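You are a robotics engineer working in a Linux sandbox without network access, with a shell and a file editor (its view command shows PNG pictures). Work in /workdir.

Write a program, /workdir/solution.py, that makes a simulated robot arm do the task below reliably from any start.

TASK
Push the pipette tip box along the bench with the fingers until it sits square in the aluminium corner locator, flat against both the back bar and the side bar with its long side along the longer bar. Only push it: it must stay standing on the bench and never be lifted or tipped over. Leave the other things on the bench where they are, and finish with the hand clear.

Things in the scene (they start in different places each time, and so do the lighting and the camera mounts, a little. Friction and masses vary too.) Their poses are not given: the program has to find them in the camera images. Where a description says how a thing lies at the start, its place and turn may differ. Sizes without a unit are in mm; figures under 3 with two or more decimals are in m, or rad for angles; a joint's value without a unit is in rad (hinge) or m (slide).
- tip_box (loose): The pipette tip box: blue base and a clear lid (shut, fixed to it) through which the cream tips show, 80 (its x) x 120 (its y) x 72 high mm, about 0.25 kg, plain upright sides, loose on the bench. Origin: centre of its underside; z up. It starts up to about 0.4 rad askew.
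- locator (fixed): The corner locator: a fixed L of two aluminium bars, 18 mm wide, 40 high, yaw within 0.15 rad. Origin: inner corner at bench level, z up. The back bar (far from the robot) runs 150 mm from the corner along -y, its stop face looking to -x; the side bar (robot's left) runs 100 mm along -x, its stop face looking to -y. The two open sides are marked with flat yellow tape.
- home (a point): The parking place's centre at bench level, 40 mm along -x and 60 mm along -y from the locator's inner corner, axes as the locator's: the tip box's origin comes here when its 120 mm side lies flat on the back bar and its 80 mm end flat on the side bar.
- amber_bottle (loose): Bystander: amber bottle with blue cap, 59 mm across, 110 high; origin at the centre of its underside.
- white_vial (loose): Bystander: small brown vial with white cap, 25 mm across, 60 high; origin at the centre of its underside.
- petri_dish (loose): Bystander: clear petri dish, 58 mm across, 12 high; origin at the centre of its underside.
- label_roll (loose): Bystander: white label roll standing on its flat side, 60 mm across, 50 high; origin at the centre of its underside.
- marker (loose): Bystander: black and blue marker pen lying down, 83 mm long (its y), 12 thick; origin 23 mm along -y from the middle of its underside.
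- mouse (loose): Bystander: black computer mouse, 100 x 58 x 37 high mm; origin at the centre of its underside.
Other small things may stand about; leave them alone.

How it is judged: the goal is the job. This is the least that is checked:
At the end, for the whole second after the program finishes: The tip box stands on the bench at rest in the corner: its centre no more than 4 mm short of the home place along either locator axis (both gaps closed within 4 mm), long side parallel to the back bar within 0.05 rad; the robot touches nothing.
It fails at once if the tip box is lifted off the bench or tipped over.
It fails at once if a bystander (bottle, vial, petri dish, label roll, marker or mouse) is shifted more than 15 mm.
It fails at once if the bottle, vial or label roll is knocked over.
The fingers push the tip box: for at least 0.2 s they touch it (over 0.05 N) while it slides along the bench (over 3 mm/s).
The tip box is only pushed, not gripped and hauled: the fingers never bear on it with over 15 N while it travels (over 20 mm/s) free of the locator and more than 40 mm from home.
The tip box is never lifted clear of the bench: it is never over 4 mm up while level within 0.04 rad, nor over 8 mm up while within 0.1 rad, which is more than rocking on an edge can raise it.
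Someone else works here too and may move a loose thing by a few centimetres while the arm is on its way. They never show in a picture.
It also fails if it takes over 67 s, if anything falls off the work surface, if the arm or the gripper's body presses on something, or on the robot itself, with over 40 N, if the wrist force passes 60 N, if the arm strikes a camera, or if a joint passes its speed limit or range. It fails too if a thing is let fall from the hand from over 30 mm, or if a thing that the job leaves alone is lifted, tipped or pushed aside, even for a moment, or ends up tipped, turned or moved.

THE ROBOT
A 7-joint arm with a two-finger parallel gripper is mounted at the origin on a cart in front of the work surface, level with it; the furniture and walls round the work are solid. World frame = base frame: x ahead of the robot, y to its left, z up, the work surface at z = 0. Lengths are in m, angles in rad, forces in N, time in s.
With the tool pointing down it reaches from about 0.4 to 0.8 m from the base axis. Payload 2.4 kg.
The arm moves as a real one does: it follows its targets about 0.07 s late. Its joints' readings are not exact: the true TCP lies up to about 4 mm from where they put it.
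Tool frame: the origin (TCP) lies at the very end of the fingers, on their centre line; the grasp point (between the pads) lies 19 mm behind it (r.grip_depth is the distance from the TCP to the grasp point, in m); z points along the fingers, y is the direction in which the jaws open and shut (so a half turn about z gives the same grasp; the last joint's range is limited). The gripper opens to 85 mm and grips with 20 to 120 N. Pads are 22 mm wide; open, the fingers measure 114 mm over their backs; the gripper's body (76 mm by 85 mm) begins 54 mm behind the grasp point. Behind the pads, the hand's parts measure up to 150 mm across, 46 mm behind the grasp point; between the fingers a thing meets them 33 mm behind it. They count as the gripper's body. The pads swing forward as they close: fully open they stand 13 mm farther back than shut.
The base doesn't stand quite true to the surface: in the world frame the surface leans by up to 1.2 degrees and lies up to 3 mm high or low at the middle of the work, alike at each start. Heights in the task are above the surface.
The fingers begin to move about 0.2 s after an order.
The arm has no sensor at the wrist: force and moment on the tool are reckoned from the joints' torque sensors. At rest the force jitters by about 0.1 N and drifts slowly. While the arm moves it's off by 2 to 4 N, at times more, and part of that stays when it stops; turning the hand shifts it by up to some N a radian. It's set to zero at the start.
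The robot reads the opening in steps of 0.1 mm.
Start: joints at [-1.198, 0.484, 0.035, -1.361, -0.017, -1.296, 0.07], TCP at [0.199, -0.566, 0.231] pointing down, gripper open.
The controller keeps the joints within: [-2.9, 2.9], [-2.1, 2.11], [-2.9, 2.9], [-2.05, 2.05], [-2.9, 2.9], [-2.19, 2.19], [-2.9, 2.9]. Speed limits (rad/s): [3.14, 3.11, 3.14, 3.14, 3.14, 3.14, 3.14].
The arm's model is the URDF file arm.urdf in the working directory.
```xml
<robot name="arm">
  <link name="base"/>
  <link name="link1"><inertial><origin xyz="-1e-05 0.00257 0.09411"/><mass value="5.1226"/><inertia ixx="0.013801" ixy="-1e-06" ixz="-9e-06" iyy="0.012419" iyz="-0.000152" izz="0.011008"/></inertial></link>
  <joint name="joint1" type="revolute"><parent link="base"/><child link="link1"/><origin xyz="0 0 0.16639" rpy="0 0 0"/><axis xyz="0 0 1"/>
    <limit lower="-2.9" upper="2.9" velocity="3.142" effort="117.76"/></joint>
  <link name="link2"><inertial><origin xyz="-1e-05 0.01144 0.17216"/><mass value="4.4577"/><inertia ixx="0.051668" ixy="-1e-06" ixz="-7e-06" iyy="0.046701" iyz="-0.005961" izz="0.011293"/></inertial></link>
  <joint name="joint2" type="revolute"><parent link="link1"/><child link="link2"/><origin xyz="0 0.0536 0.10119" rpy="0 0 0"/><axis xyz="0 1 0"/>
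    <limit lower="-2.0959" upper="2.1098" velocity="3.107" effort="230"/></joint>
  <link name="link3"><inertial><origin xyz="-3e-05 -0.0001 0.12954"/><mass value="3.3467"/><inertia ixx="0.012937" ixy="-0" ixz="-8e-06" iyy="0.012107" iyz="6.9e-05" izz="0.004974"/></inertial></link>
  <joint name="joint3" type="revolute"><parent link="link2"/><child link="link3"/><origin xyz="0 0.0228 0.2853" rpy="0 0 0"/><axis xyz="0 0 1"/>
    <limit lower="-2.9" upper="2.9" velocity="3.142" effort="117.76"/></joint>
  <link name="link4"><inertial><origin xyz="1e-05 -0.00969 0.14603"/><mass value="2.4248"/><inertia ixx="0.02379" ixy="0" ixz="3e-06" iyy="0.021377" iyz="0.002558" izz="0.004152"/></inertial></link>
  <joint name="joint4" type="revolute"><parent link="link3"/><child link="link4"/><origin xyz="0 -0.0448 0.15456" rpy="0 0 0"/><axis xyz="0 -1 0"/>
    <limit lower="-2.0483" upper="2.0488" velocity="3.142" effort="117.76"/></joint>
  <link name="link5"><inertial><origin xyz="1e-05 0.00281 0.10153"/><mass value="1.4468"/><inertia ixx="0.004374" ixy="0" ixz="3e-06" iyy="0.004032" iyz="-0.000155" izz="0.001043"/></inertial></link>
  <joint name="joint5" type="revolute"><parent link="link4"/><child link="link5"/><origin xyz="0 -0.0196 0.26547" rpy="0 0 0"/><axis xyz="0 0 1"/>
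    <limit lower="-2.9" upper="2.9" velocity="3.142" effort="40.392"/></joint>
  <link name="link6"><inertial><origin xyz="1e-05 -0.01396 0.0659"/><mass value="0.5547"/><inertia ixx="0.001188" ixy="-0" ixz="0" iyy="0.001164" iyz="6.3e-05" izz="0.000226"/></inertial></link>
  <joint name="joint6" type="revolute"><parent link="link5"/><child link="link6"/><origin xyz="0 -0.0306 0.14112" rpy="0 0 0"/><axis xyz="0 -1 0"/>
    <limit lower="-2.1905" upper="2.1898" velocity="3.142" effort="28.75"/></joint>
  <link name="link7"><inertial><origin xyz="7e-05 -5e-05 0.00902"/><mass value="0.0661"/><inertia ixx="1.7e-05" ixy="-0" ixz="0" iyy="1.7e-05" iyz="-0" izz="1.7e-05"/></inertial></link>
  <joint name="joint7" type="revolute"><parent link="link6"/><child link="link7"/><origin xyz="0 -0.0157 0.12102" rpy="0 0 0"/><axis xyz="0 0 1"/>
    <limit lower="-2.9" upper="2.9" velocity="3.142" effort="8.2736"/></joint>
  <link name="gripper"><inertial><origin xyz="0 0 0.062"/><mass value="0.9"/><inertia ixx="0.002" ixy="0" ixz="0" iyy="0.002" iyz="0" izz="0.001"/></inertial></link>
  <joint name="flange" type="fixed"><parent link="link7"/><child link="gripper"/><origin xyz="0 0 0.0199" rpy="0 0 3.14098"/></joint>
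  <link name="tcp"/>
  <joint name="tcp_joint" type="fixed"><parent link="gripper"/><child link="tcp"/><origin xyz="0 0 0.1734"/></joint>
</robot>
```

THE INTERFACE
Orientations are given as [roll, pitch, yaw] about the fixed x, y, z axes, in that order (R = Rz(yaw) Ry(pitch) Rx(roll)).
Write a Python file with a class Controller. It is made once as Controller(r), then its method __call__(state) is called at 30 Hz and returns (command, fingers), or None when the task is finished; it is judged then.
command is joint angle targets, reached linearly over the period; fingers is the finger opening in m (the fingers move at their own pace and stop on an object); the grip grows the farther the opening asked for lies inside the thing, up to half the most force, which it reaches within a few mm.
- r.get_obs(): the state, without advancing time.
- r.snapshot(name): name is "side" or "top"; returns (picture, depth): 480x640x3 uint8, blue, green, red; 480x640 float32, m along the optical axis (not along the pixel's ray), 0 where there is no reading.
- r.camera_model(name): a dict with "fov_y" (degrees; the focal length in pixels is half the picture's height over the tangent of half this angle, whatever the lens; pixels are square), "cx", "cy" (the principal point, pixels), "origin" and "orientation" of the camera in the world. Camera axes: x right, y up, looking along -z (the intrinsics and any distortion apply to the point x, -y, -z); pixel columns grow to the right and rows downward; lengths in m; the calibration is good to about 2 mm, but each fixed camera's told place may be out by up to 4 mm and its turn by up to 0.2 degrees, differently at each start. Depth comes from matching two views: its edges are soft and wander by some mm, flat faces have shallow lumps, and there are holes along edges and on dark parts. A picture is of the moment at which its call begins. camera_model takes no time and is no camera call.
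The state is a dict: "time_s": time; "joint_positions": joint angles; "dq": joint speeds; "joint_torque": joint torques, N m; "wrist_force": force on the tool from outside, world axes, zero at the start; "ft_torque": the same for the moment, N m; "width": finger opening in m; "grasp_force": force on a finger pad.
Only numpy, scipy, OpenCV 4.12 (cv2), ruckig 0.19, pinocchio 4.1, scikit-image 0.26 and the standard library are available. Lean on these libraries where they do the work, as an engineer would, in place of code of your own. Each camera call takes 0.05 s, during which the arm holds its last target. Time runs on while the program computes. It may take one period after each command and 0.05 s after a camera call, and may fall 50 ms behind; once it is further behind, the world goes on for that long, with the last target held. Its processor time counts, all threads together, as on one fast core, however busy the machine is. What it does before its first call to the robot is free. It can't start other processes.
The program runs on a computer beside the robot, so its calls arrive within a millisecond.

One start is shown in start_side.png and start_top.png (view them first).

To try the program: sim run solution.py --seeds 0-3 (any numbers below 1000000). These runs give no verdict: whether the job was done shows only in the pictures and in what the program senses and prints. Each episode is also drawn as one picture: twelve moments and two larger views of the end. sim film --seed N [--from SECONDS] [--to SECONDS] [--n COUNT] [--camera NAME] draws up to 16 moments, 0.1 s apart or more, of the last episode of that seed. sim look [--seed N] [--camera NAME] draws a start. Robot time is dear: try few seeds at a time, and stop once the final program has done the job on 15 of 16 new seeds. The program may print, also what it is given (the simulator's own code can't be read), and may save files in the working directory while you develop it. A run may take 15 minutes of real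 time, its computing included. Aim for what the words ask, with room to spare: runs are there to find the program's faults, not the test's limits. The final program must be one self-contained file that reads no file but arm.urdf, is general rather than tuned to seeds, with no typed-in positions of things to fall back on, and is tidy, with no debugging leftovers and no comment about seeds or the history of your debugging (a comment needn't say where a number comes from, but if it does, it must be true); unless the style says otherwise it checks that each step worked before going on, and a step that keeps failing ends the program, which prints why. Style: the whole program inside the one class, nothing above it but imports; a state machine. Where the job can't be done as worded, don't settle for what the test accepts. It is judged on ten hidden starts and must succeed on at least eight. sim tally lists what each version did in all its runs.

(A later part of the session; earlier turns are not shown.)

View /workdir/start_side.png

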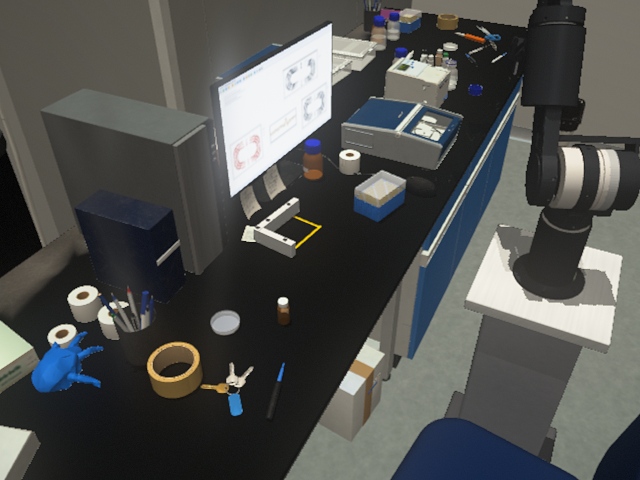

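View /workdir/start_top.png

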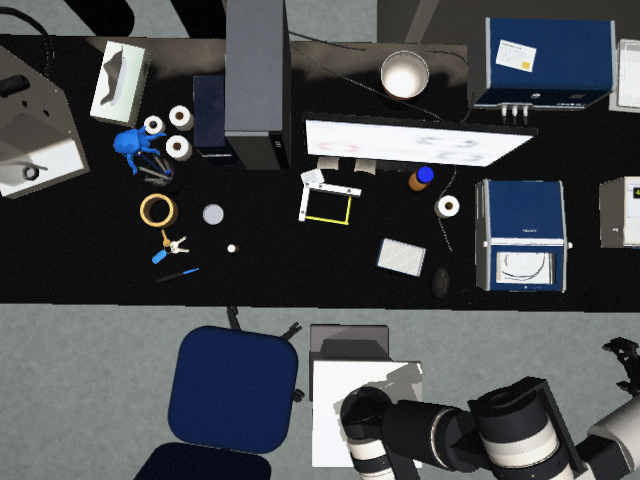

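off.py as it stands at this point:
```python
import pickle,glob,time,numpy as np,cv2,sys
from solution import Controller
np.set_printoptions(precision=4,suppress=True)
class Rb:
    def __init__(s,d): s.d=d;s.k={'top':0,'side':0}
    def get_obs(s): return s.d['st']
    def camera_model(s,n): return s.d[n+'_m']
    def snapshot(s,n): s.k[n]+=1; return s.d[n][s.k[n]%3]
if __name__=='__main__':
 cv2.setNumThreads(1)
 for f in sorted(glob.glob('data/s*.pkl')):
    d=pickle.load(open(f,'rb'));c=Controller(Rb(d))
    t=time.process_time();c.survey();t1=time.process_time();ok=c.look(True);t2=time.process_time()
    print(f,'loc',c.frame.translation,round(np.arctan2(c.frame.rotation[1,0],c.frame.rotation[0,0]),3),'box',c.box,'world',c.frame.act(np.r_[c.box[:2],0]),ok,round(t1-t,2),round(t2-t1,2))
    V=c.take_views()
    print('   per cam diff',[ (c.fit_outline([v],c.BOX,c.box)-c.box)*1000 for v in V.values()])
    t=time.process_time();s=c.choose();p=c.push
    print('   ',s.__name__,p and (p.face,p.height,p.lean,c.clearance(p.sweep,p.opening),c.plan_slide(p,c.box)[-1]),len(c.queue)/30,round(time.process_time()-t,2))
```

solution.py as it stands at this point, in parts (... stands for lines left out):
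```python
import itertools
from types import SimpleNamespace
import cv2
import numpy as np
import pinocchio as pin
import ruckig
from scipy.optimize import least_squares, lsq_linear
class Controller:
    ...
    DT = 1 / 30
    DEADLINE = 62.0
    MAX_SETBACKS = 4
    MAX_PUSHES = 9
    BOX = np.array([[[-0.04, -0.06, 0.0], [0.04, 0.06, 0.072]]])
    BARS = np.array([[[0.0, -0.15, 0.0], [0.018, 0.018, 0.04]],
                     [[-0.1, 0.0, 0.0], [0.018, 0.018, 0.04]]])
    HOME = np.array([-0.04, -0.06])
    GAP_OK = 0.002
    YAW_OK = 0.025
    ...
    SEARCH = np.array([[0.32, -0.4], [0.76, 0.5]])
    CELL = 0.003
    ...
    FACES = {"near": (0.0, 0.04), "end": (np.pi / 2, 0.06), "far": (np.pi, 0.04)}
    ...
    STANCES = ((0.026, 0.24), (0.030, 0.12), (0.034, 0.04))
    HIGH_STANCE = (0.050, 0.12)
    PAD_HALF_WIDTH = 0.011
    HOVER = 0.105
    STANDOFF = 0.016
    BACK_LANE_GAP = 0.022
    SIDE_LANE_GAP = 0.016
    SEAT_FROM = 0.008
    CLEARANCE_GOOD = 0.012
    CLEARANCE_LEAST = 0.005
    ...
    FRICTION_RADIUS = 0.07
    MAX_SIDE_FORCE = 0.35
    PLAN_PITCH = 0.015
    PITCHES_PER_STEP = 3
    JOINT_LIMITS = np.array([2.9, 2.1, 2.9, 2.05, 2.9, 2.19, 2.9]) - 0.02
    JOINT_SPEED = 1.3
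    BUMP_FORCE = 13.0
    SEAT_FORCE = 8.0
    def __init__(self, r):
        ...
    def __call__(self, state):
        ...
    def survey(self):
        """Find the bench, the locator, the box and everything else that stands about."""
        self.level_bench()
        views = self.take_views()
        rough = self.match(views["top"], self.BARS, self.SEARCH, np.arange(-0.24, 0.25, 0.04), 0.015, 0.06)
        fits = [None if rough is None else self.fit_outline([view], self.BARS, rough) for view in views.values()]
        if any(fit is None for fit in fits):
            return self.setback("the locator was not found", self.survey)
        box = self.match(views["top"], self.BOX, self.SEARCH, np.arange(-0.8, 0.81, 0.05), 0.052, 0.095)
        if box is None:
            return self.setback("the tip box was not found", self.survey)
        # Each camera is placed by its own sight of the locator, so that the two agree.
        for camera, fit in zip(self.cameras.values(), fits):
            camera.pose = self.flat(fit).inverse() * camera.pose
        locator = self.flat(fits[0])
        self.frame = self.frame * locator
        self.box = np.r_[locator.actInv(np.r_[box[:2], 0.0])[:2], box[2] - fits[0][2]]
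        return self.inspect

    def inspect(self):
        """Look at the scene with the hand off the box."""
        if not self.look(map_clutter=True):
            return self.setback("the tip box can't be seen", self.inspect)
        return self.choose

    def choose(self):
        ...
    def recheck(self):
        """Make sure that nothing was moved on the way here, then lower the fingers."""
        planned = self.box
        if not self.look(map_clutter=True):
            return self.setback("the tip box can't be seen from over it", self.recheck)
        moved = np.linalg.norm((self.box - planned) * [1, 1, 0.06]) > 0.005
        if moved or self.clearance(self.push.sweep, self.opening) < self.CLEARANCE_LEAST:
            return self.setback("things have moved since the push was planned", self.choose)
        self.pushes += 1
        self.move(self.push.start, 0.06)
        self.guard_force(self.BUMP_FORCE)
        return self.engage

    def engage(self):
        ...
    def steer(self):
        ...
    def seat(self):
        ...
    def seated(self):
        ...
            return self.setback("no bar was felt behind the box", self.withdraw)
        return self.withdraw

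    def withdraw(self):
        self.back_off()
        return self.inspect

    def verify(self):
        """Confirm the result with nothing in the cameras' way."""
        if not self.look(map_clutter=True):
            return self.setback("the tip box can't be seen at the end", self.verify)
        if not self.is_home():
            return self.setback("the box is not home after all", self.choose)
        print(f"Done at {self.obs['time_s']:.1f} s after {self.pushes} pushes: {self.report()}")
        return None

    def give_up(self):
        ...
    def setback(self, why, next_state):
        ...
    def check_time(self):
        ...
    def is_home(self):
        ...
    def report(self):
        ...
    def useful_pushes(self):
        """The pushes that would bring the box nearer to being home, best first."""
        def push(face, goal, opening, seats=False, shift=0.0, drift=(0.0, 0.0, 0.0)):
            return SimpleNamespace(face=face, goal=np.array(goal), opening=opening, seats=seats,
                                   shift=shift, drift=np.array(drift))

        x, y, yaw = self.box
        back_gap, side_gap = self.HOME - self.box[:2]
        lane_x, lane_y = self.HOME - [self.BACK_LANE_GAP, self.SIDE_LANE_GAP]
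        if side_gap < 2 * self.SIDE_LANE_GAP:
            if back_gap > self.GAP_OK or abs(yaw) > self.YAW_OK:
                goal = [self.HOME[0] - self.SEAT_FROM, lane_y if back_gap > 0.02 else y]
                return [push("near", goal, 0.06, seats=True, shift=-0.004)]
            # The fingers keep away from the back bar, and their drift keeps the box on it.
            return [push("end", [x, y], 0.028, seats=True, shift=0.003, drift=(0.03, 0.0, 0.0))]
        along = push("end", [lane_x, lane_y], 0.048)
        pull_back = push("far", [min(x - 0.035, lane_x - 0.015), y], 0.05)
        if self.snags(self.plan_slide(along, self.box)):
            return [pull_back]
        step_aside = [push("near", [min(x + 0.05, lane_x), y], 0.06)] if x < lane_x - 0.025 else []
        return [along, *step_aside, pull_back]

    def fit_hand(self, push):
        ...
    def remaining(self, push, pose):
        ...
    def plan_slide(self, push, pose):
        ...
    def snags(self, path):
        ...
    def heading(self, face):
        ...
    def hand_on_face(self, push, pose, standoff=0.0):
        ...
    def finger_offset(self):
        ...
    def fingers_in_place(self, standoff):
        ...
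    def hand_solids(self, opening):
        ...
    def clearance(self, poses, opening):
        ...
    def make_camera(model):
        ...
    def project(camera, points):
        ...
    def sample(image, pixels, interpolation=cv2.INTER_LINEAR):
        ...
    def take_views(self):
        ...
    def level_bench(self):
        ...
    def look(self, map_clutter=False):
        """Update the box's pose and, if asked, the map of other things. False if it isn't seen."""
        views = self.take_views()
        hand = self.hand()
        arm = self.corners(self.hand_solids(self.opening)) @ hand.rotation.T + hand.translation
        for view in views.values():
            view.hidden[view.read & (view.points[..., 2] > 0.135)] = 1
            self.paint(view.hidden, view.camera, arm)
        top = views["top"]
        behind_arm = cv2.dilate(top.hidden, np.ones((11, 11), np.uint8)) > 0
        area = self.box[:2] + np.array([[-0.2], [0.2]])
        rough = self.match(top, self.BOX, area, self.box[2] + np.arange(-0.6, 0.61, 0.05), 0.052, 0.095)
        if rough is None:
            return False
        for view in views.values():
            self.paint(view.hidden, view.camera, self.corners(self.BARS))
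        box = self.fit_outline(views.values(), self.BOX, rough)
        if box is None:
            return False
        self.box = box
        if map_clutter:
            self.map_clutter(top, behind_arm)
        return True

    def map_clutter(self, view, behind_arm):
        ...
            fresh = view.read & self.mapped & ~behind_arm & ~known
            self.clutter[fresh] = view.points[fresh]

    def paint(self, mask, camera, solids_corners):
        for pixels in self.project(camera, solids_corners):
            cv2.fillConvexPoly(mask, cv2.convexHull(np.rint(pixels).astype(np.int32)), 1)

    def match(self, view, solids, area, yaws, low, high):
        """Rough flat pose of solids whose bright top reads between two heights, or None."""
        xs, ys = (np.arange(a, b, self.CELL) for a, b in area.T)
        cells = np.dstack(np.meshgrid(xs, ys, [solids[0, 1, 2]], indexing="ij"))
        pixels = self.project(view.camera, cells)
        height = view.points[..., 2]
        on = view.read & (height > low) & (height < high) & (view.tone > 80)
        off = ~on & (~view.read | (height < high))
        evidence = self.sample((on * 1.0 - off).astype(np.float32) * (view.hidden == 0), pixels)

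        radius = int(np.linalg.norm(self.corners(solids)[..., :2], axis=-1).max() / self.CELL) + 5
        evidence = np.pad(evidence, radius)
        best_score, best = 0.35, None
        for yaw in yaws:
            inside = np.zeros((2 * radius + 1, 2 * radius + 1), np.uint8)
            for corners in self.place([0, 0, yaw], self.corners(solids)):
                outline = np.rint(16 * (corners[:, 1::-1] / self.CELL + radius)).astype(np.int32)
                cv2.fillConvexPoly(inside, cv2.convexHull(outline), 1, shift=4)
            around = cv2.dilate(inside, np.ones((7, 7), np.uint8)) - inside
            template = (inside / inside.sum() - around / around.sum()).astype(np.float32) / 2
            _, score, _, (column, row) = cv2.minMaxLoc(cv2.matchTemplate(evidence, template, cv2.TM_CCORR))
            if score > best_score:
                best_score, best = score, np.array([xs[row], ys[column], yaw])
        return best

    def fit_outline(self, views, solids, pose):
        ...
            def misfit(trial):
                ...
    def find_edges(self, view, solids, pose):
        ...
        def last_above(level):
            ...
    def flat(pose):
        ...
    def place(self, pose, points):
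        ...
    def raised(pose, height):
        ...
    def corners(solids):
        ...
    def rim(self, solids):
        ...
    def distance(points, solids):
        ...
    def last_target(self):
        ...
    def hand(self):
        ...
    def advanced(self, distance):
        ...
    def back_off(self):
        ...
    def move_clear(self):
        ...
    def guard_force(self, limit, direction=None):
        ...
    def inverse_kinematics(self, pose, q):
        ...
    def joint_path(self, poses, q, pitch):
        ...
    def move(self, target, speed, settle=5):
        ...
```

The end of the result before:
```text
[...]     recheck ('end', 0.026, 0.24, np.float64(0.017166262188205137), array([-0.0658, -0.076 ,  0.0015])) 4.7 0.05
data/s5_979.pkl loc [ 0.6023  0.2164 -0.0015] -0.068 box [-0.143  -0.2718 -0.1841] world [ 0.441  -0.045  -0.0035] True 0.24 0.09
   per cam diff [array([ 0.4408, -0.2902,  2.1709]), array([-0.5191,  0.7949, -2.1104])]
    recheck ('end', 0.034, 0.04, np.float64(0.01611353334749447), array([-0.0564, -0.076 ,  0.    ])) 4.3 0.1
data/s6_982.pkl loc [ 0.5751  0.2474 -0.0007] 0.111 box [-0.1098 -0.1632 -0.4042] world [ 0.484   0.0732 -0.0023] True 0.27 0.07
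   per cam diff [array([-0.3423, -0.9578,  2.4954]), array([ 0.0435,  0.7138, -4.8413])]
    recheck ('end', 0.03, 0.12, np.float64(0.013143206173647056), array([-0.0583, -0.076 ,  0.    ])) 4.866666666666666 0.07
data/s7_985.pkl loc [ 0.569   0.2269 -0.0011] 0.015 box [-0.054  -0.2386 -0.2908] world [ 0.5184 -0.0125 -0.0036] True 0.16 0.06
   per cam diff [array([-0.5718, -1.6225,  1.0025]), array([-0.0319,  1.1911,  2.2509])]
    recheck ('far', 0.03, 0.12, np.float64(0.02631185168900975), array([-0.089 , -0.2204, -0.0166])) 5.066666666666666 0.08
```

```bash
cd /workdir; mkdir -p log; cat > mkdev.sh <<'E'
#!/bin/bash
# builds dev.py = solution.py + logging subclass
cp solution.py dev.py; cat devtail.py >> dev.py
E
chmod +x mkdev.sh; cat > devtail.py <<'E'

import os, pickle
_Base = Controller
class Controller(_Base):
    def __init__(s, r):
        super().__init__(r); s.tr=[]; s.shots=[]; s.ev=[]
        np.set_printoptions(precision=1,suppress=True,linewidth=200)
    def look(s, map_clutter=False):
        ok=super().look(map_clutter)
        p=s.push
        ex=''
        if p is not None and s.hand().translation[2]<.07: ex=f' off {1000*s.finger_offset()} {p.face} h{p.height} lean{p.lean}'
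        print(f"{s.obs['time_s']:.1f} {s.state.__name__} {'' if ok else 'LOST'} box {(s.box-[*s.HOME,0])*1000}{ex}")
        return ok
    def seated(s):
        F=np.array([t[1] for t in s.tr[-12:]])@s.heading(s.push.face)
        print(f"{s.obs['time_s']:.1f} seated felt={s.felt} hand {1000*(s.hand().translation-s.hand_on_face(s.push,np.r_[s.HOME,0]).translation)} F {F}")
        return super().seated()
    def __call__(s, st):
        s.tr.append((st['time_s'],np.array(st['wrist_force']),np.array(st['joint_positions']),s.state.__name__ if s.state else ''))
        out=super().__call__(st)
        if out is None:
            print('locator',(s.frame.translation*1000))
            ims=[s.r.snapshot(n) for n in('top','side')]
            pickle.dump(dict(tr=s.tr,ims=ims,frame=s.frame.homogeneous),open(f"/workdir/log/{s.frame.translation[0]*1e4:.0f}.pkl",'wb'))
        return out
E
./mkdev.sh; sim run dev.py --seeds 1; ls pics
```

```text
seed 1: ran (28.47 s, 0.13 s of it while the program computed)
  peaks (forces smoothed over 0.04 s; joint_speed as a share of its limit): {'wrist_N': 15.25, 'joint_speed': 0.37}
  printed:
    0.1 inspect  box [ -29.2 -212.4   -5.2]
    5.1 recheck  box [ -29.2 -212.4   -5.8]
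    7.1 engage  box [ -29.2 -211.9   -6.3] off [16.5  0.2] end h0.026 lean0.24
    8.0 steer  box [ -29.3 -204.2   -3.9] off [6.2 0.1] end h0.026 lean0.24
    9.2 steer  box [ -23.2 -161.8    4.9] off [5.2 0.1] end h0.026 lean0.24
    10.4 steer  box [ -22.3 -117.6    1.9] off [5.7 0.2] end h0.026 lean0.24
    11.5 steer  box [-22.2 -74.1   3.1] off [5.6 0.1] end h0.026 lean0.24
    12.7 steer  box [-22.4 -31.1   3.7] off [5.  0.2] end h0.026 lean0.24
    13.5 steer  box [-22.5 -17.7   1.5] off [3.3 0.4] end h0.026 lean0.24
    15.0 inspect  box [-22.4 -17.1   6.1]
    17.4 recheck  box [-22.2 -17.7   6.5]
    19.4 engage  box [-22.  -17.7  10.7] off [16.4 -0.9] near h0.026 lean0.24
    22.8 seated felt=True hand [  6.1 -17.5  -0. ] F [-0.5  0.  -0.2 -0.4 -0.4 -0.8 -0.9 -0.7 -1.7 -3.8 -5.9 -8.8]
    24.2 inspect  box [  0.3 -16.9  -1.5]
    26.6 recheck LOST box [  0.3 -16.9  -1.5]
    Setback at 26.6 s: the tip box can't be seen from over it
    26.6 recheck LOST box [  0.3 -16.9  -1.5]
    Setback at 26.6 s: the tip box can't be seen from over it
    26.6 recheck LOST box [  0.3 -16.9  -1.5]
    Setback at 26.6 s: the tip box can't be seen from over it
    26.6 recheck LOST box [  0.3 -16.9  -1.5]
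    Setback at 26.6 s: the tip box can't be seen from over it
    26.6 recheck LOST box [  0.3 -16.9  -1.5]
    Giving up at 26.6 s: the tip box can't be seen from over it
    locator [551.5 278.9   0.3]
seed 1 drawn, picture: /workdir/pics/film_9_1.png
1 run
film_9_1.png
```

View /workdir/pics/film_9_1.png

```bash
cd /workdir; python3 -c "
import pickle,cv2,numpy as np,glob
d=pickle.load(open(glob.glob('log/*.pkl')[0],'rb'))
cv2.imwrite('z.png',np.hstack([cv2.resize(d['ims'][0][0][100:400,200:450],None,fx=3,fy=3),cv2.resize(d['ims'][1][0][20:320,200:450],None,fx=3,fy=3)]))
for t,f,q,s in d['tr'][::8]: print(round(t,1),f.round(1),s)
"
```

View /workdir/z.png

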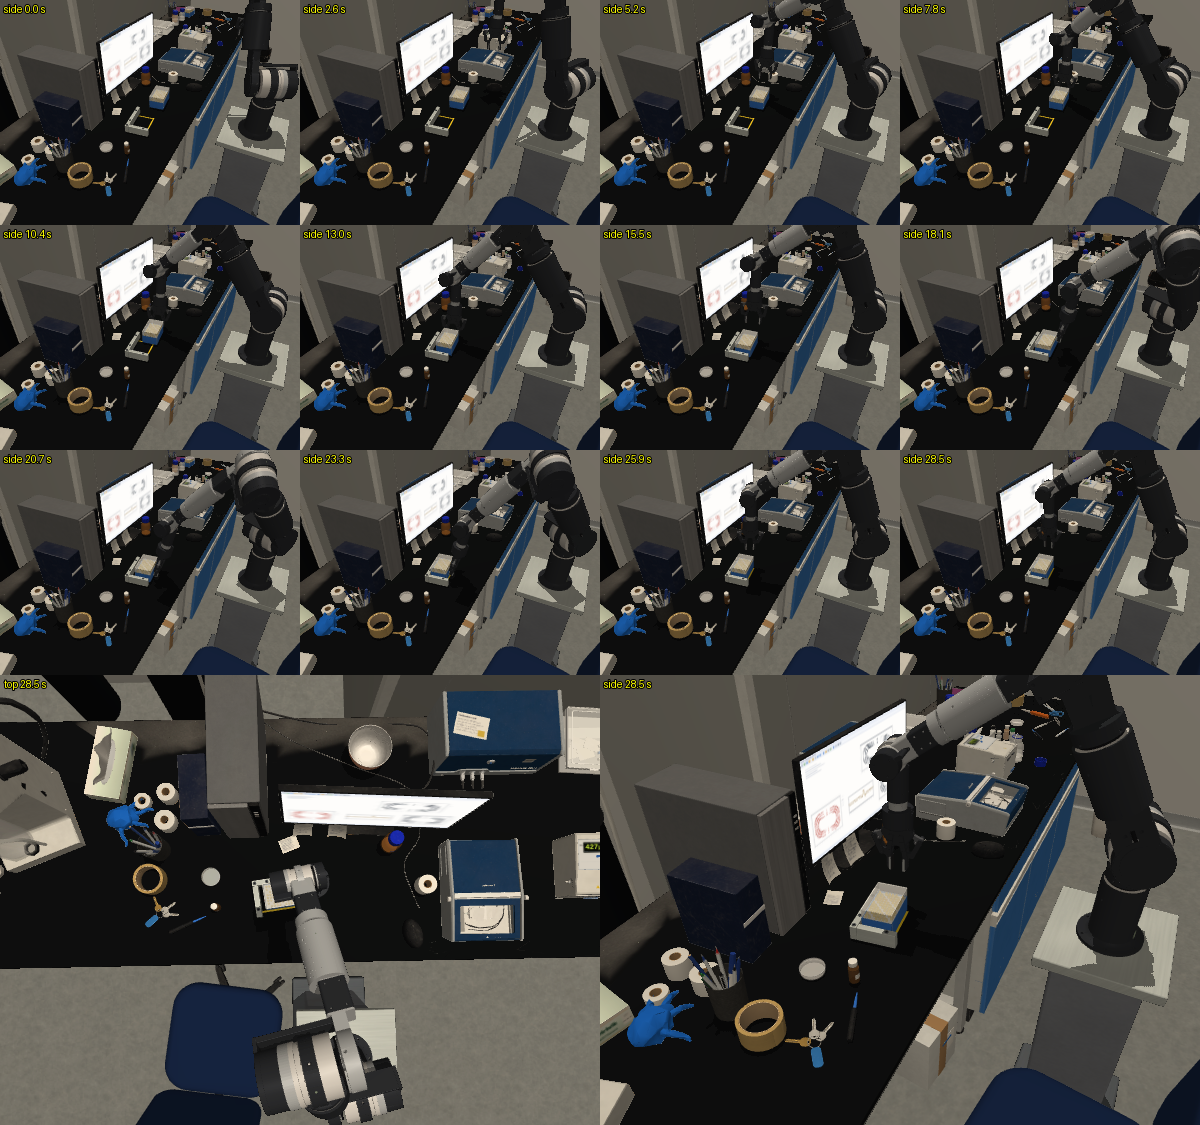

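```text
0.1 [-0.  0. -0.] survey
0.7 [ 0.1 -0.5 -1. ] recheck
1.0 [-0.6  0.4  0.1] recheck
1.2 [-0.3  1.1 -0.1] recheck
1.5 [ 0.2  0.1 -0.2] recheck
1.8 [-0.4 -0.1 -1.4] recheck
2.0 [ 0.7  0.9 -0.7] recheck
2.3 [-0.6  0.5 -0.5] recheck
2.6 [ 0.6 -0.6 -1.2] recheck
2.8 [-0.9  0.5 -0.8] recheck
3.1 [-1.2 -0.1 -1.5] recheck
3.4 [-0.8  1.5 -0.7] recheck
3.6 [ 0.9  0.1 -2.2] recheck
3.9 [-0.2  0.5 -2.5] recheck
4.2 [-0.4  0.3 -0.1] recheck
4.4 [-0.3 -0.9 -1.8] recheck
4.7 [-0.5 -0.2 -1.8] recheck
5.0 [-0.1 -1.5 -1. ] recheck
5.3 [-0.3 -0.4  0.1] engage
5.6 [-2.2  0.5 -0.8] engage
5.9 [-0.9 -0.9 -1.1] engage
6.1 [-0.8  0.2 -1.5] engage
6.4 [-1.8  0.1 -0.1] engage
6.7 [0.1 0.6 0.3] engage
6.9 [ 0.8  0.7 -1.4] engage
7.3 [ 0.7  0.3 -1.1] steer
7.6 [-0.7 -0.1 -0.6] steer
7.8 [ 0.3 -0.7 -0.9] steer
8.2 [ 0.8 -1.1 -0.6] steer
8.5 [-1.1 -1.3  0.2] steer
8.7 [ 0.2 -1.1 -1. ] steer
9.0 [-0.6 -0.4 -1.3] steer
9.4 [-0.2 -1.6 -1. ] steer
9.6 [-0.7 -1.7  0.6] steer
9.9 [-1.5 -0.7 -1.4] steer
10.2 [ 1.  -1.4  0.3] steer
10.5 [ 1.4 -1.5 -0.3] steer
10.8 [ 1.2 -2.1  0.3] steer
11.1 [ 0.8 -0.9 -1.2] steer
11.3 [ 0.2 -1.6 -0.9] steer
11.7 [ 0.5 -2.  -1. ] steer
12.0 [ 1.  -2.3 -0.3] steer
12.2 [-1.  -0.1  0.1] steer
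12.5 [-0.5 -0.5  1. ] steer
12.9 [-0.9 -0.4  1.4] steer
13.1 [ 0.  -1.9  0.3] steer
13.4 [ 0.5 -0.6  0.1] steer
13.8 [ 1.   1.1 -2. ] inspect
14.0 [-0.4  0.7 -1.7] inspect
14.3 [-1.  -0.8 -3.2] inspect
14.6 [ 0.4 -0.  -1.4] inspect
14.8 [ 0.2  0.1 -1.1] inspect
15.2 [-0.4 -0.4 -1.3] recheck
15.5 [ 0.3 -1.7 -1.6] recheck
15.7 [ 0.7  1.6 -0.9] recheck
16.0 [1.4 0.1 0.6] recheck
16.3 [ 1.1  4.  -0.6] recheck
16.5 [1.5 4.7 0.7] recheck
16.8 [0.8 4.  1.4] recheck
17.1 [1.3 5.7 0.8] recheck
17.3 [0.8 6.5 0.8] recheck
17.7 [0.7 6.8 0.6] engage
18.0 [0.2 5.9 0.4] engage
18.2 [0.7 4.1 1.9] engage
18.5 [-0.1  5.8  1.2] engage
18.8 [1.3 5.6 0.4] engage
19.0 [0.5 4.6 0.5] engage
19.3 [1.4 5.3 1.3] engage
19.7 [0.8 5.5 1. ] seated
19.9 [0.6 4.5 0.5] seated
20.2 [0.1 5.4 0.8] seated
20.5 [ 1.1  5.  -0.5] seated
20.7 [0.2 4.1 2. ] seated
21.0 [1.  4.9 0.8] seated
21.3 [0.3 5.2 0.4] seated
21.5 [0.2 5.8 1.8] seated
21.8 [0.6 5.8 1.3] seated
22.1 [0.4 5.5 0.3] seated
22.3 [0.2 5.5 1.2] seated
22.6 [-0.8  6.4  1.9] seated
22.9 [-10.7   3.6  12.3] inspect
23.1 [0.4 6.2 1.5] inspect
23.4 [ 1.3  5.5 -0.3] inspect
23.7 [ 1.1  5.5 -0.1] inspect
23.9 [1.7 6.3 0.6] inspect
24.2 [ 0.1  5.5 -0. ] inspect
24.6 [1.  6.1 0.4] recheck
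24.8 [1.2 4.2 0.2] recheck
25.1 [3.  5.2 0.6] recheck
25.4 [ 1.4  3.2 -1.6] recheck
25.6 [ 1.   1.3 -0.4] recheck
25.9 [-0.4  2.5 -0.6] recheck
26.2 [-0.9  1.8 -0.1] recheck
26.4 [ 0.2 -0.2 -0.7] recheck
```

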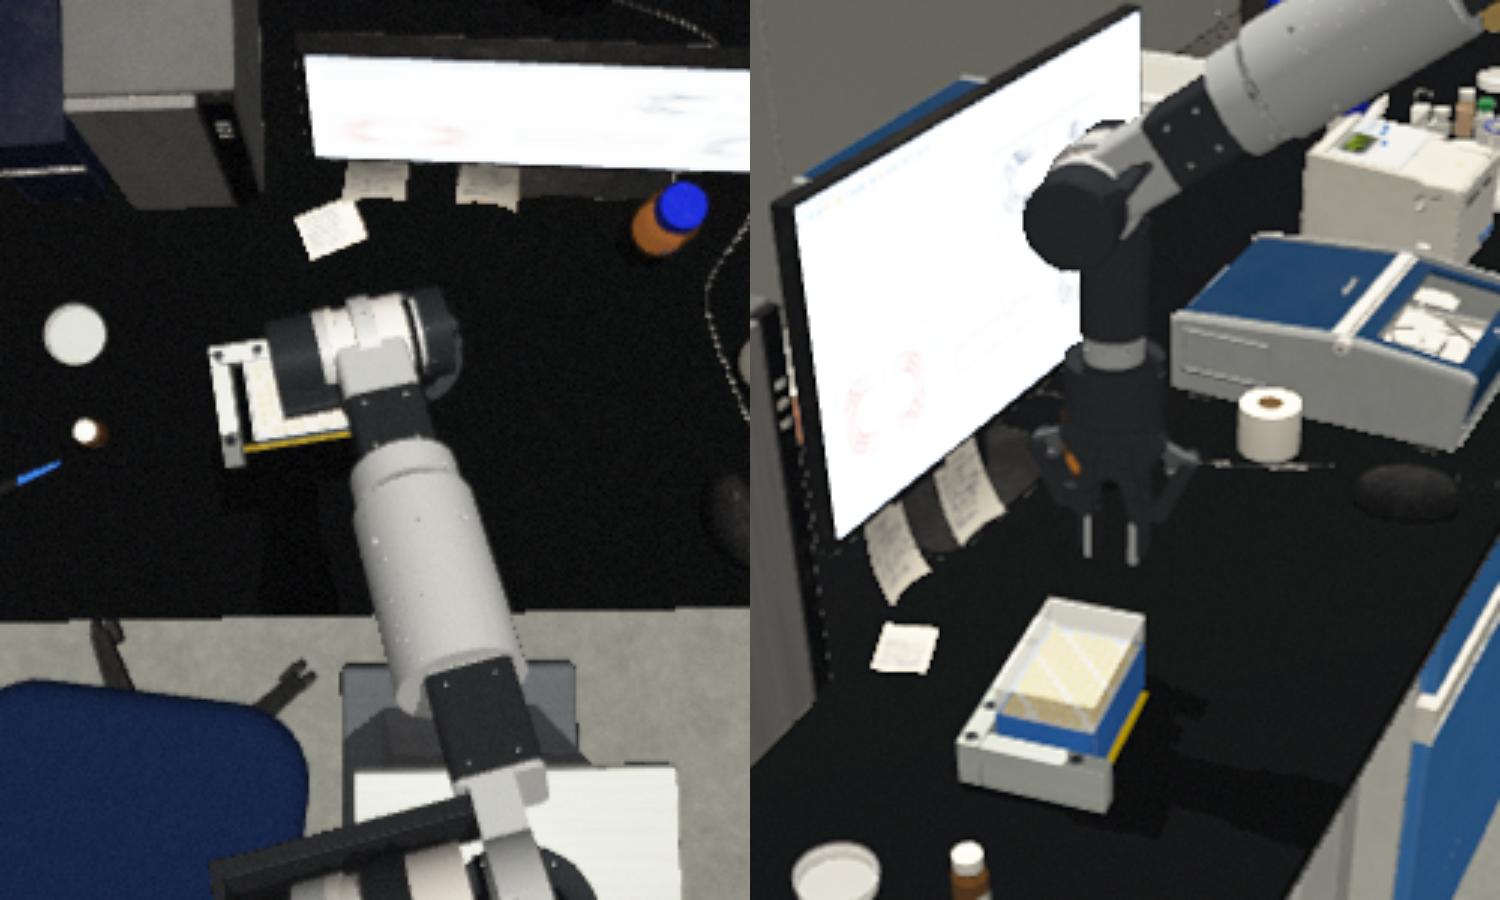

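```bash
cd /workdir; python3 - <<'E'
s=open('solution.py').read()
def rep(a,b):
    global s
    assert s.count(a)==1,a
    s=s.replace(a,b)
a=s.index('    def match(');b=s.index('        radius = int(')
s=s[:a]+'''    def match(self, views, solids, area, yaws, low, high):
        """Rough flat pose of solids whose bright top reads between two heights, or None."""
        xs, ys = (np.arange(a, b, self.CELL) for a, b in area.T)
        votes = np.zeros((len(xs), len(ys)), np.float32)
        for view in views:
            margin = self.CELL / 2
            inside = cv2.inRange(view.points, (xs[0] - margin, ys[0] - margin, -0.03), (xs[-1], ys[-1], high)) > 0
            inside &= view.read & (view.hidden == 0)
            points = view.points[inside]
            top, bench = (points[:, 2] > low) & (view.tone[inside] > 60), points[:, 2] < 0.012
            cells = np.maximum(np.rint((points[:, :2] - area[0]) / self.CELL).astype(int), 0)
            np.add.at(votes, tuple(cells.T), top * 1.0 - bench)
        evidence = np.clip(2 * cv2.blur(votes, (3, 3)), -1, 1)

'''+s[b:]
rep('''        rough = self.match(views["top"], self.BARS, self.SEARCH, np.arange(-0.24, 0.25, 0.04), 0.015, 0.06)''','''        rough = self.match([views["top"]], self.BARS, self.SEARCH, np.arange(-0.24, 0.25, 0.04), 0.018, 0.05)''')
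rep('self.match(views["top"], self.BOX','self.match([views["top"]], self.BOX')
rep('self.match(top, self.BOX','self.match(views.values(), self.BOX')
rep('''            return self.setback("the tip box can't be seen", self.inspect)''','''            return self.setback("the tip box can't be seen", self.step_aside)''')
rep('''from over it", self.recheck)''','''from over it", self.step_aside)''')
rep('''    def verify(self):''','''    def step_aside(self):
        if self.push is not None:
            self.move_clear()
        return self.inspect

    def verify(self):''')
rep('step_aside = [push','make_room = [push')
rep('*step_aside,','*make_room,')
open('solution.py','w').write(s)
s=open('devtail.py').read()
rep("        ok=super().look(map_clutter)\n","        s.rough=None;ok=super().look(map_clutter)\n")
rep("{ex}\")","{ex} rough {(s.rough-s.box)*1000 if s.rough is not None else None} inl {s.inl}\")")
rep("    def seated(s):",'''    def match(s,*a):
        s.rough=super().match(*a); return s.rough
    def find_edges(s,v,*a):
        o=super().find_edges(v,*a); s.inl=(getattr(s,'inl',[0])+[len(o[1])])[-2:]; return o
    def seated(s):''')
open('devtail.py','w').write(s)
E
OMP_NUM_THREADS=1 python3 off.py | grep loc; ./mkdev.sh; sim run dev.py --seeds 0-3
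```

```text
data/s0_937.pkl loc [ 0.6652  0.265  -0.001 ] -0.152 box [-0.1125 -0.2684  0.2535] world [ 0.5133  0.0168 -0.0033] True 0.17 0.06
data/s1_940.pkl loc [ 0.6101  0.26   -0.0004] -0.127 box [-0.0569 -0.2617 -0.2054] world [ 0.5205  0.0077 -0.0035] True 0.18 0.07
data/s2_942.pkl loc [0.5984 0.1888 0.0026] 0.049 box [-0.0696 -0.2259 -0.3257] world [ 0.54   -0.0402  0.0011] True 0.17 0.07
data/s3_938.pkl loc [0.5513 0.279  0.0005] 0.133 box [-0.0691 -0.2727 -0.0046] world [ 0.519  -0.0004 -0.0026] True 0.17 0.07
data/s4_976.pkl loc [ 0.5582  0.2325 -0.0009] 0.021 box [-0.0935 -0.2109  0.173 ] world [ 0.4691  0.0196 -0.0029] True 0.2 0.07
data/s5_979.pkl loc [ 0.6023  0.2164 -0.0015] -0.068 box [-0.143  -0.2718 -0.1844] world [ 0.4411 -0.045  -0.0035] True 0.16 0.06
data/s6_982.pkl loc [ 0.5751  0.2474 -0.0007] 0.111 box [-0.1098 -0.1632 -0.4041] world [ 0.484   0.0732 -0.0023] True 0.18 0.07
data/s7_985.pkl loc [ 0.569   0.2269 -0.0011] 0.015 box [-0.054  -0.2386 -0.2906] world [ 0.5185 -0.0125 -0.0036] True 0.16 0.07
seed 0: ran (36.17 s, 0.2 s of it while the program computed)
  peaks (forces smoothed over 0.04 s; joint_speed as a share of its limit): {'wrist_N': 2.41, 'joint_speed': 0.29}
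  printed:
    0.1 inspect  box [ -72.7 -208.3  252.7] rough [-0.3  0.9 49.3] inl [84, 99]
    5.3 recheck  box [ -72.6 -208.4  252.2] rough [ 0.9  1.1 50.5] inl [84, 99]
    7.2 engage  box [ -72.8 -207.5  257.4] off [16.8 -0.4] end h0.026 lean0.24 rough [ 1.2  0.1 44.8] inl [67, 70]
    8.2 steer  box [ -73.  -205.8  255.6] off [ 0.5 -0.5] end h0.026 lean0.24 rough [-1.8  5.3 51.7] inl [65, 66]
    9.3 steer  box [ -77.  -162.8   82.1] off [-0.1  0.3] end h0.026 lean0.24 rough [-1.1  6.  73.6] inl [65, 73]
    10.5 steer  box [ -64.6 -118.1   57.4] off [ 0.5 -0.1] end h0.026 lean0.24 rough [ 0.7 -1.7 74.7] inl [64, 76]
    11.7 steer  box [-51.5 -74.5  31.3] off [ 0.4 -0.2] end h0.026 lean0.24 rough [ 2.8  2.4 76. ] inl [60, 71]
    12.9 steer  box [-36.7 -31.2   5. ] off [-0.2 -0.5] end h0.026 lean0.24 rough [-1.8  5.7 76.3] inl [56, 47]
    13.6 steer  box [-31.3 -16.3  -3.1] off [-0.6 -0.3] end h0.026 lean0.24 rough [ -1.4   4.1 -41.9] inl [39, 34]
    15.2 inspect  box [-31.2 -17.   -0.7] rough [  0.9   4.7 -52.5] inl [44, 63]
    16.8 recheck  box [-30.5 -17.8  -0.7] rough [  3.3   1.8 150. ] inl [40, 39]
    18.8 engage  box [-30.  -17.9   7.6] off [17.2 -1.4] near h0.026 lean0.24 rough [ 6.5  1.1 41.7] inl [42, 16]
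    19.8 steer  box [-27.5 -18.    5.6] off [ 1.8 -1.3] near h0.026 lean0.24 rough [ 10.4   1.1 -48. ] inl [38, 11]
    20.6 steer LOST box [-27.5 -18.    5.6] off [-17.7  -3.2] near h0.026 lean0.24 rough [  19.    4. -100.] inl [12, 6]
    Setback at 20.6 s: the fingers have lost the box
    22.1 inspect  box [ -9.  -16.1   3.5] rough [ 3.6 -0.9 52.1] inl [11, 38]
    22.7 recheck  box [ -8.9 -16.4   6.7] rough [ 0.9  1.3 96.9] inl [12, 36]
    24.7 engage LOST box [ -8.9 -16.4   6.7] off [16.1 -0.5] near h0.026 lean0.24 rough [  4.   1. -50.] inl [15, 10]
    Setback at 24.7 s: the box is not in front of the fingers
    26.3 inspect  box [ -8.9 -16.4   7. ] rough [  7.    1.  -50.3] inl [13, 35]
    26.9 recheck  box [ -8.9 -16.4   7.5] rough [ 1.   1.  99.4] inl [12, 36]
    28.9 engage LOST box [ -8.9 -16.4   7.5] off [16.  0.] near h0.026 lean0.24 rough [  4.   4. -50.] inl [15, 10]
    Setback at 28.9 s: the box is not in front of the fingers
    30.4 inspect  box [ -8.9 -16.5   7.5] rough [ 1.  1. 50.] inl [13, 35]
    31.2 recheck  box [ -9.3 -14.8  -5.2] rough [-1.6 29.3 62.7] inl [2, 36]
    33.1 engage LOST box [ -9.3 -14.8  -5.2] off [15.6  2.5] near h0.03 lean0.12 rough [ 22.   1. 300.] inl [8, 10]
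    Setback at 33.1 s: the box is not in front of the fingers
    34.7 inspect LOST box [ -9.3 -14.8  -5.2] rough [ 1. 31. 50.] inl [0, 19]
    Giving up at 34.7 s: the tip box can't be seen
    locator [665.3 265.   -1.2]
seed 1: ran (35.38 s, 0.42 s of it while the program computed)
  peaks (forces smoothed over 0.04 s; joint_speed as a share of its limit): {'wrist_N': 16.48, 'joint_speed': 0.37}
  printed:
    0.1 inspect  box [ -29.  -212.6   -4.7] rough [ 0.1 -2.5 73.3] inl [84, 96]
    5.2 recheck  box [ -29.1 -212.5   -5.9] rough [-1.9 -2.  51.2] inl [84, 96]
    7.2 engage  box [ -29.1 -212.    -6.3] off [16.6  0.2] end h0.026 lean0.24 rough [-2.   0.5 50.5] inl [67, 68]
    8.2 steer  box [ -29.2 -204.3   -2.3] off [ 6.3 -0. ] end h0.026 lean0.24 rough [-1.9 -0.7 45.9] inl [67, 66]
    9.4 steer  box [ -23.2 -161.8    3.8] off [5.3 0.2] end h0.026 lean0.24 rough [-1.9  0.6 43.9] inl [66, 68]
    10.5 steer  box [ -22.2 -117.7   -0.5] off [5.7 0.3] end h0.026 lean0.24 rough [-0.   1.8 54.3] inl [66, 62]
    11.8 steer  box [-22.1 -74.2   1.9] off [5.6 0.2] end h0.026 lean0.24 rough [ 0.9  2.5 47.6] inl [64, 61]
    12.9 steer  box [-22.3 -31.2   2.1] off [4.9 0.3] end h0.026 lean0.24 rough [ 1.2  9.  49.8] inl [61, 35]
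    13.7 steer  box [-22.3 -15.9   1.4] off [5.1 0.4] end h0.026 lean0.24 rough [ 1.   6.6 50.7] inl [45, 26]
    15.2 inspect  box [-22.1 -17.    6.3] rough [ 0.9  5.2 45.1] inl [48, 59]
    17.6 recheck  box [-21.9 -17.8   7.3] rough [  3.8   1.7 -51. ] inl [46, 42]
    19.6 engage  box [-21.7 -17.8   9.9] off [16.4 -1. ] near h0.026 lean0.24 rough [  3.8   1.  -52.5] inl [45, 28]
    23.0 seated felt=True hand [  6.4 -17.5  -0. ] F [ -0.7  -0.4  -0.2   0.3   0.6   0.3   0.4   0.7  -1.7  -3.9  -7.1 -10.5]
    24.4 inspect  box [  0.3 -16.9  -1.8] rough [ -0.    3.1 111.6] inl [10, 35]
    26.9 recheck  box [  0.1 -16.3  -1.4] rough [-1.8  6.5 49.7] inl [20, 53]
    28.6 engage  box [  0.1 -17.7   2.6] off [15.1 -0.2] end h0.034 lean0.04 rough [-2.1 32.4 46. ] inl [17, 30]
    31.1 seated felt=True hand [ 1.1 -1.   0. ] F [  0.4   0.4   0.7   0.4  -0.4  -0.2  -0.8  -3.8  -5.1  -6.8  -8.7 -10.1]
    32.4 inspect  box [-0.1 -0.6  0.3] rough [-1.7 13.9 52.3] inl [16, 48]
    33.9 verify  box [ 0.1 -0.8 -0.5] rough [ -2.2   1.2 100.8] inl [40, 48]
    Done at 33.9 s after 3 pushes: back gap -0.1 mm, side gap 0.8 mm, askew -0.000 rad
    locator [551.5 278.9   0.3]
seed 2: ran (42.78 s, 0.05 s of it while the program computed)
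  peaks (forces smoothed over 0.04 s; joint_speed as a share of its limit): {'wrist_N': 13.38, 'joint_speed': 0.39}; upsets: ['tip_box was moved 19 mm at 4.4 s']
  printed:
    0.1 inspect  box [ -16.9 -201.9 -204.3] rough [-1.1  1.2 31.1] inl [80, 102]
    5.1 recheck  box [   0.7 -208.8 -206.6] rough [-4.6  1.9  2.3] inl [81, 102]
    Setback at 5.1 s: things have moved since the push was planned
    6.9 recheck  box [   0.4 -208.1 -207. ] rough [-4.8  0.4 50.5] inl [38, 102]
    8.8 engage  box [  -0.  -208.1 -199.1] off [16.8 -1. ] far h0.03 lean0.12 rough [-1.6  0.9 42. ] inl [31, 75]
    9.7 steer  box [  -0.9 -207.9 -200.9] off [-0.3 -0.8] far h0.03 lean0.12 rough [-4.1  0.8 51.8] inl [26, 73]
    10.8 steer  box [ -36.7 -203.2    0.5] off [-0.8 -0.7] far h0.03 lean0.12 rough [-2.2 -0.7 -1.4] inl [22, 74]
    12.3 inspect  box [ -36.3 -203.2   -5.6] rough [-2.4  1.1 56.1] inl [21, 100]
    13.9 recheck  box [ -36.1 -203.7   -5.2] rough [-2.1  1.4 49.5] inl [80, 100]
    15.8 engage  box [ -36.2 -203.2   -8.2] off [16.1  0.2] end h0.026 lean0.24 rough [ 1.1  0.5 53. ] inl [64, 75]
    16.8 steer  box [ -36.5 -199.6   -2.9] off [1.7 0. ] end h0.026 lean0.24 rough [-1.8  0.4 44.7] inl [64, 71]
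    17.9 steer  box [ -24.8 -157.2    5.5] off [1.7 0.4] end h0.026 lean0.24 rough [-1.7  0.6 41.6] inl [63, 73]
    19.1 steer  box [ -22.7 -115.1    9.5] off [1.4 0.1] end h0.026 lean0.24 rough [-1.1  3.9 46.1] inl [56, 66]
    20.2 steer  box [-22.7 -72.5   7.6] off [1.5 0.2] end h0.026 lean0.24 rough [-1.9  0.4 51.9] inl [46, 60]
    21.4 steer  box [-22.6 -30.4  10. ] off [1.2 0. ] end h0.026 lean0.24 rough [  -2.1    9.8 -152.4] inl [44, 37]
    22.1 steer  box [-22.8 -17.1   5.2] off [0.1 0.3] end h0.026 lean0.24 rough [ -1.8  29.7 -45.1] inl [29, 29]
    23.6 inspect  box [-22.7 -17.   10.3] rough [ -2.1   3.9 -55.1] inl [30, 60]
    25.4 recheck  box [-22.5 -18.2  10.4] rough [  0.8   2.2 149.9] inl [25, 38]
    27.4 engage  box [-22.3 -18.2  13.4] off [16.5 -1.4] near h0.026 lean0.24 rough [ 0.8  1.  47. ] inl [25, 18]
    30.4 seated felt=True hand [  1.1 -17.7  -0. ] F [ -1.6  -1.   -0.7  -1.3  -1.1  -1.4  -1.2  -1.9  -4.   -5.6  -8.2 -10.4]
    31.9 inspect  box [  0.9 -18.    4. ] rough [ 10.8   0.8 309.3] inl [10, 56]
    33.9 recheck  box [  0.9 -16.7   4. ] rough [ -1.9   5.8 -50. ] inl [18, 78]
    35.6 engage  box [  0.8 -16.8   1.7] off [17.1  0.4] end h0.034 lean0.04 rough [-1.9 25.1 52.3] inl [21, 57]
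    38.4 seated felt=True hand [2.4 2.6 0. ] F [ -1.9  -2.5  -2.7  -2.6  -2.6  -2.6  -2.7  -3.   -5.6  -7.1  -8.9 -10.6]
    39.8 inspect  box [ 0.7 -1.   9.9] rough [-4.9 12.2 41.8] inl [13, 68]
    41.3 verify  box [ 0.6 -0.8  8.3] rough [  -2.     0.8 -148.4] inl [39, 68]
    Done at 41.3 s after 4 pushes: back gap -0.6 mm, side gap 0.8 mm, askew 0.008 rad
    locator [610.  260.   -0.2]
seed 3: ran (44.02 s, 0.15 s of it while the program computed)
  peaks (forces smoothed over 0.04 s; joint_speed as a share of its limit): {'wrist_N': 12.33, 'joint_speed': 0.39}; upsets: ['tip_box was moved 25 mm at 2.9 s']
  printed:
    0.1 inspect  box [ -29.5 -165.9 -325.5] rough [ -0.   -4.8 -73.8] inl [83, 91]
    5.0 recheck  box [ -41.1 -144.3 -325.6] rough [ 0.6  0.4 50.1] inl [82, 98]
    Setback at 5.0 s: things have moved since the push was planned
    5.8 recheck  box [ -41.1 -144.3 -325.3] rough [ 1.   1.  -0.3] inl [82, 98]
    7.8 engage  box [ -41.  -144.1 -324.4] off [16.1 -0.2] end h0.026 lean0.24 rough [ 0.9  0.9 -0.9] inl [66, 77]
    8.7 steer  box [ -41.  -144.1 -324.2] off [-1.8 -0.1] end h0.026 lean0.24 rough [ 4.1  3.9 49.8] inl [63, 73]
    10.0 steer  box [ -22.5 -103.6  -24.7] off [-4.   1.4] end h0.026 lean0.24 rough [  3.5   2.6 100.5] inl [53, 56]
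    11.2 steer  box [-22.7 -59.8   3.4] off [-4.   1.9] end h0.026 lean0.24 rough [ 4.1  2.2 71.9] inl [44, 38]
    12.3 steer  box [-22.6 -15.2   4.6] off [-3.1  2.2] end h0.026 lean0.24 rough [  1.    1.4 -51.1] inl [34, 26]
    13.9 inspect  box [-22.5 -16.2   6.6] rough [  3.9   2.  -52.1] inl [43, 56]
    16.4 recheck  box [-22.6 -16.3   6.3] rough [ 4.1  1.1 50.3] inl [34, 37]
    18.4 engage  box [-22.1 -16.3  11.4] off [16.4 -0.4] near h0.026 lean0.24 rough [ 3.5  1.  94.9] inl [33, 22]
    21.7 seated felt=True hand [  5.5 -16.6  -0. ] F [ -2.4  -2.2  -1.6  -1.8  -2.3  -1.6  -2.3  -2.6  -3.   -4.7  -7.7 -10.1]
    23.1 inspect  box [  0.3 -15.6  -3.4] rough [  2.5   0.3 114.8] inl [16, 33]
    25.5 recheck  box [ -2.4 -15.5  47.4] rough [ 3.7  0.9 -0.7] inl [35, 50]
    27.2 engage  box [ -2.7 -14.2  42.2] off [17.2 -1. ] end h0.034 lean0.04 rough [  1.3   2.7 -44.9] inl [28, 27]
    30.3 seated felt=True hand [1.2 8.2 0. ] F [ -2.7  -2.7  -2.2  -2.4  -2.2  -6.1  -5.9  -6.4  -7.6  -8.5  -9.4 -10.4]
    31.6 inspect  box [-2.7 -1.5 62.6] rough [  4.   12.3 -20.4] inl [17, 46]
    33.9 recheck  box [ 0.2 -0.5 -6.7] rough [ 1.1 12.  69.3] inl [6, 27]
    Setback at 33.9 s: things have moved since the push was planned
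    35.5 verify  box [-2.8 -0.7 56.9] rough [  4.    1.2 -13.6] inl [38, 46]
    Setback at 35.5 s: the box is not home after all
    38.2 recheck LOST box [-2.8 -0.7 56.9] rough [ 4. 10. 50.] inl [0, 26]
    Setback at 38.2 s: the tip box can't be seen from over it
    39.9 inspect  box [-2.8 -0.7 55.2] rough [4.  4.  1.7] inl [38, 46]
    42.5 recheck LOST box [-2.8 -0.7 55.2] rough [ 4. 13.  0.] inl [0, 24]
    Giving up at 42.5 s: the tip box can't be seen from over it
    locator [598.3 188.9   2.8]
seed 0 drawn, picture: /workdir/pics/film_13_0.png
seed 1 drawn, picture: /workdir/pics/film_13_1.png
seed 2 drawn, picture: /workdir/pics/film_13_2.png
seed 3 drawn, picture: /workdir/pics/film_13_3.png
4 run
```

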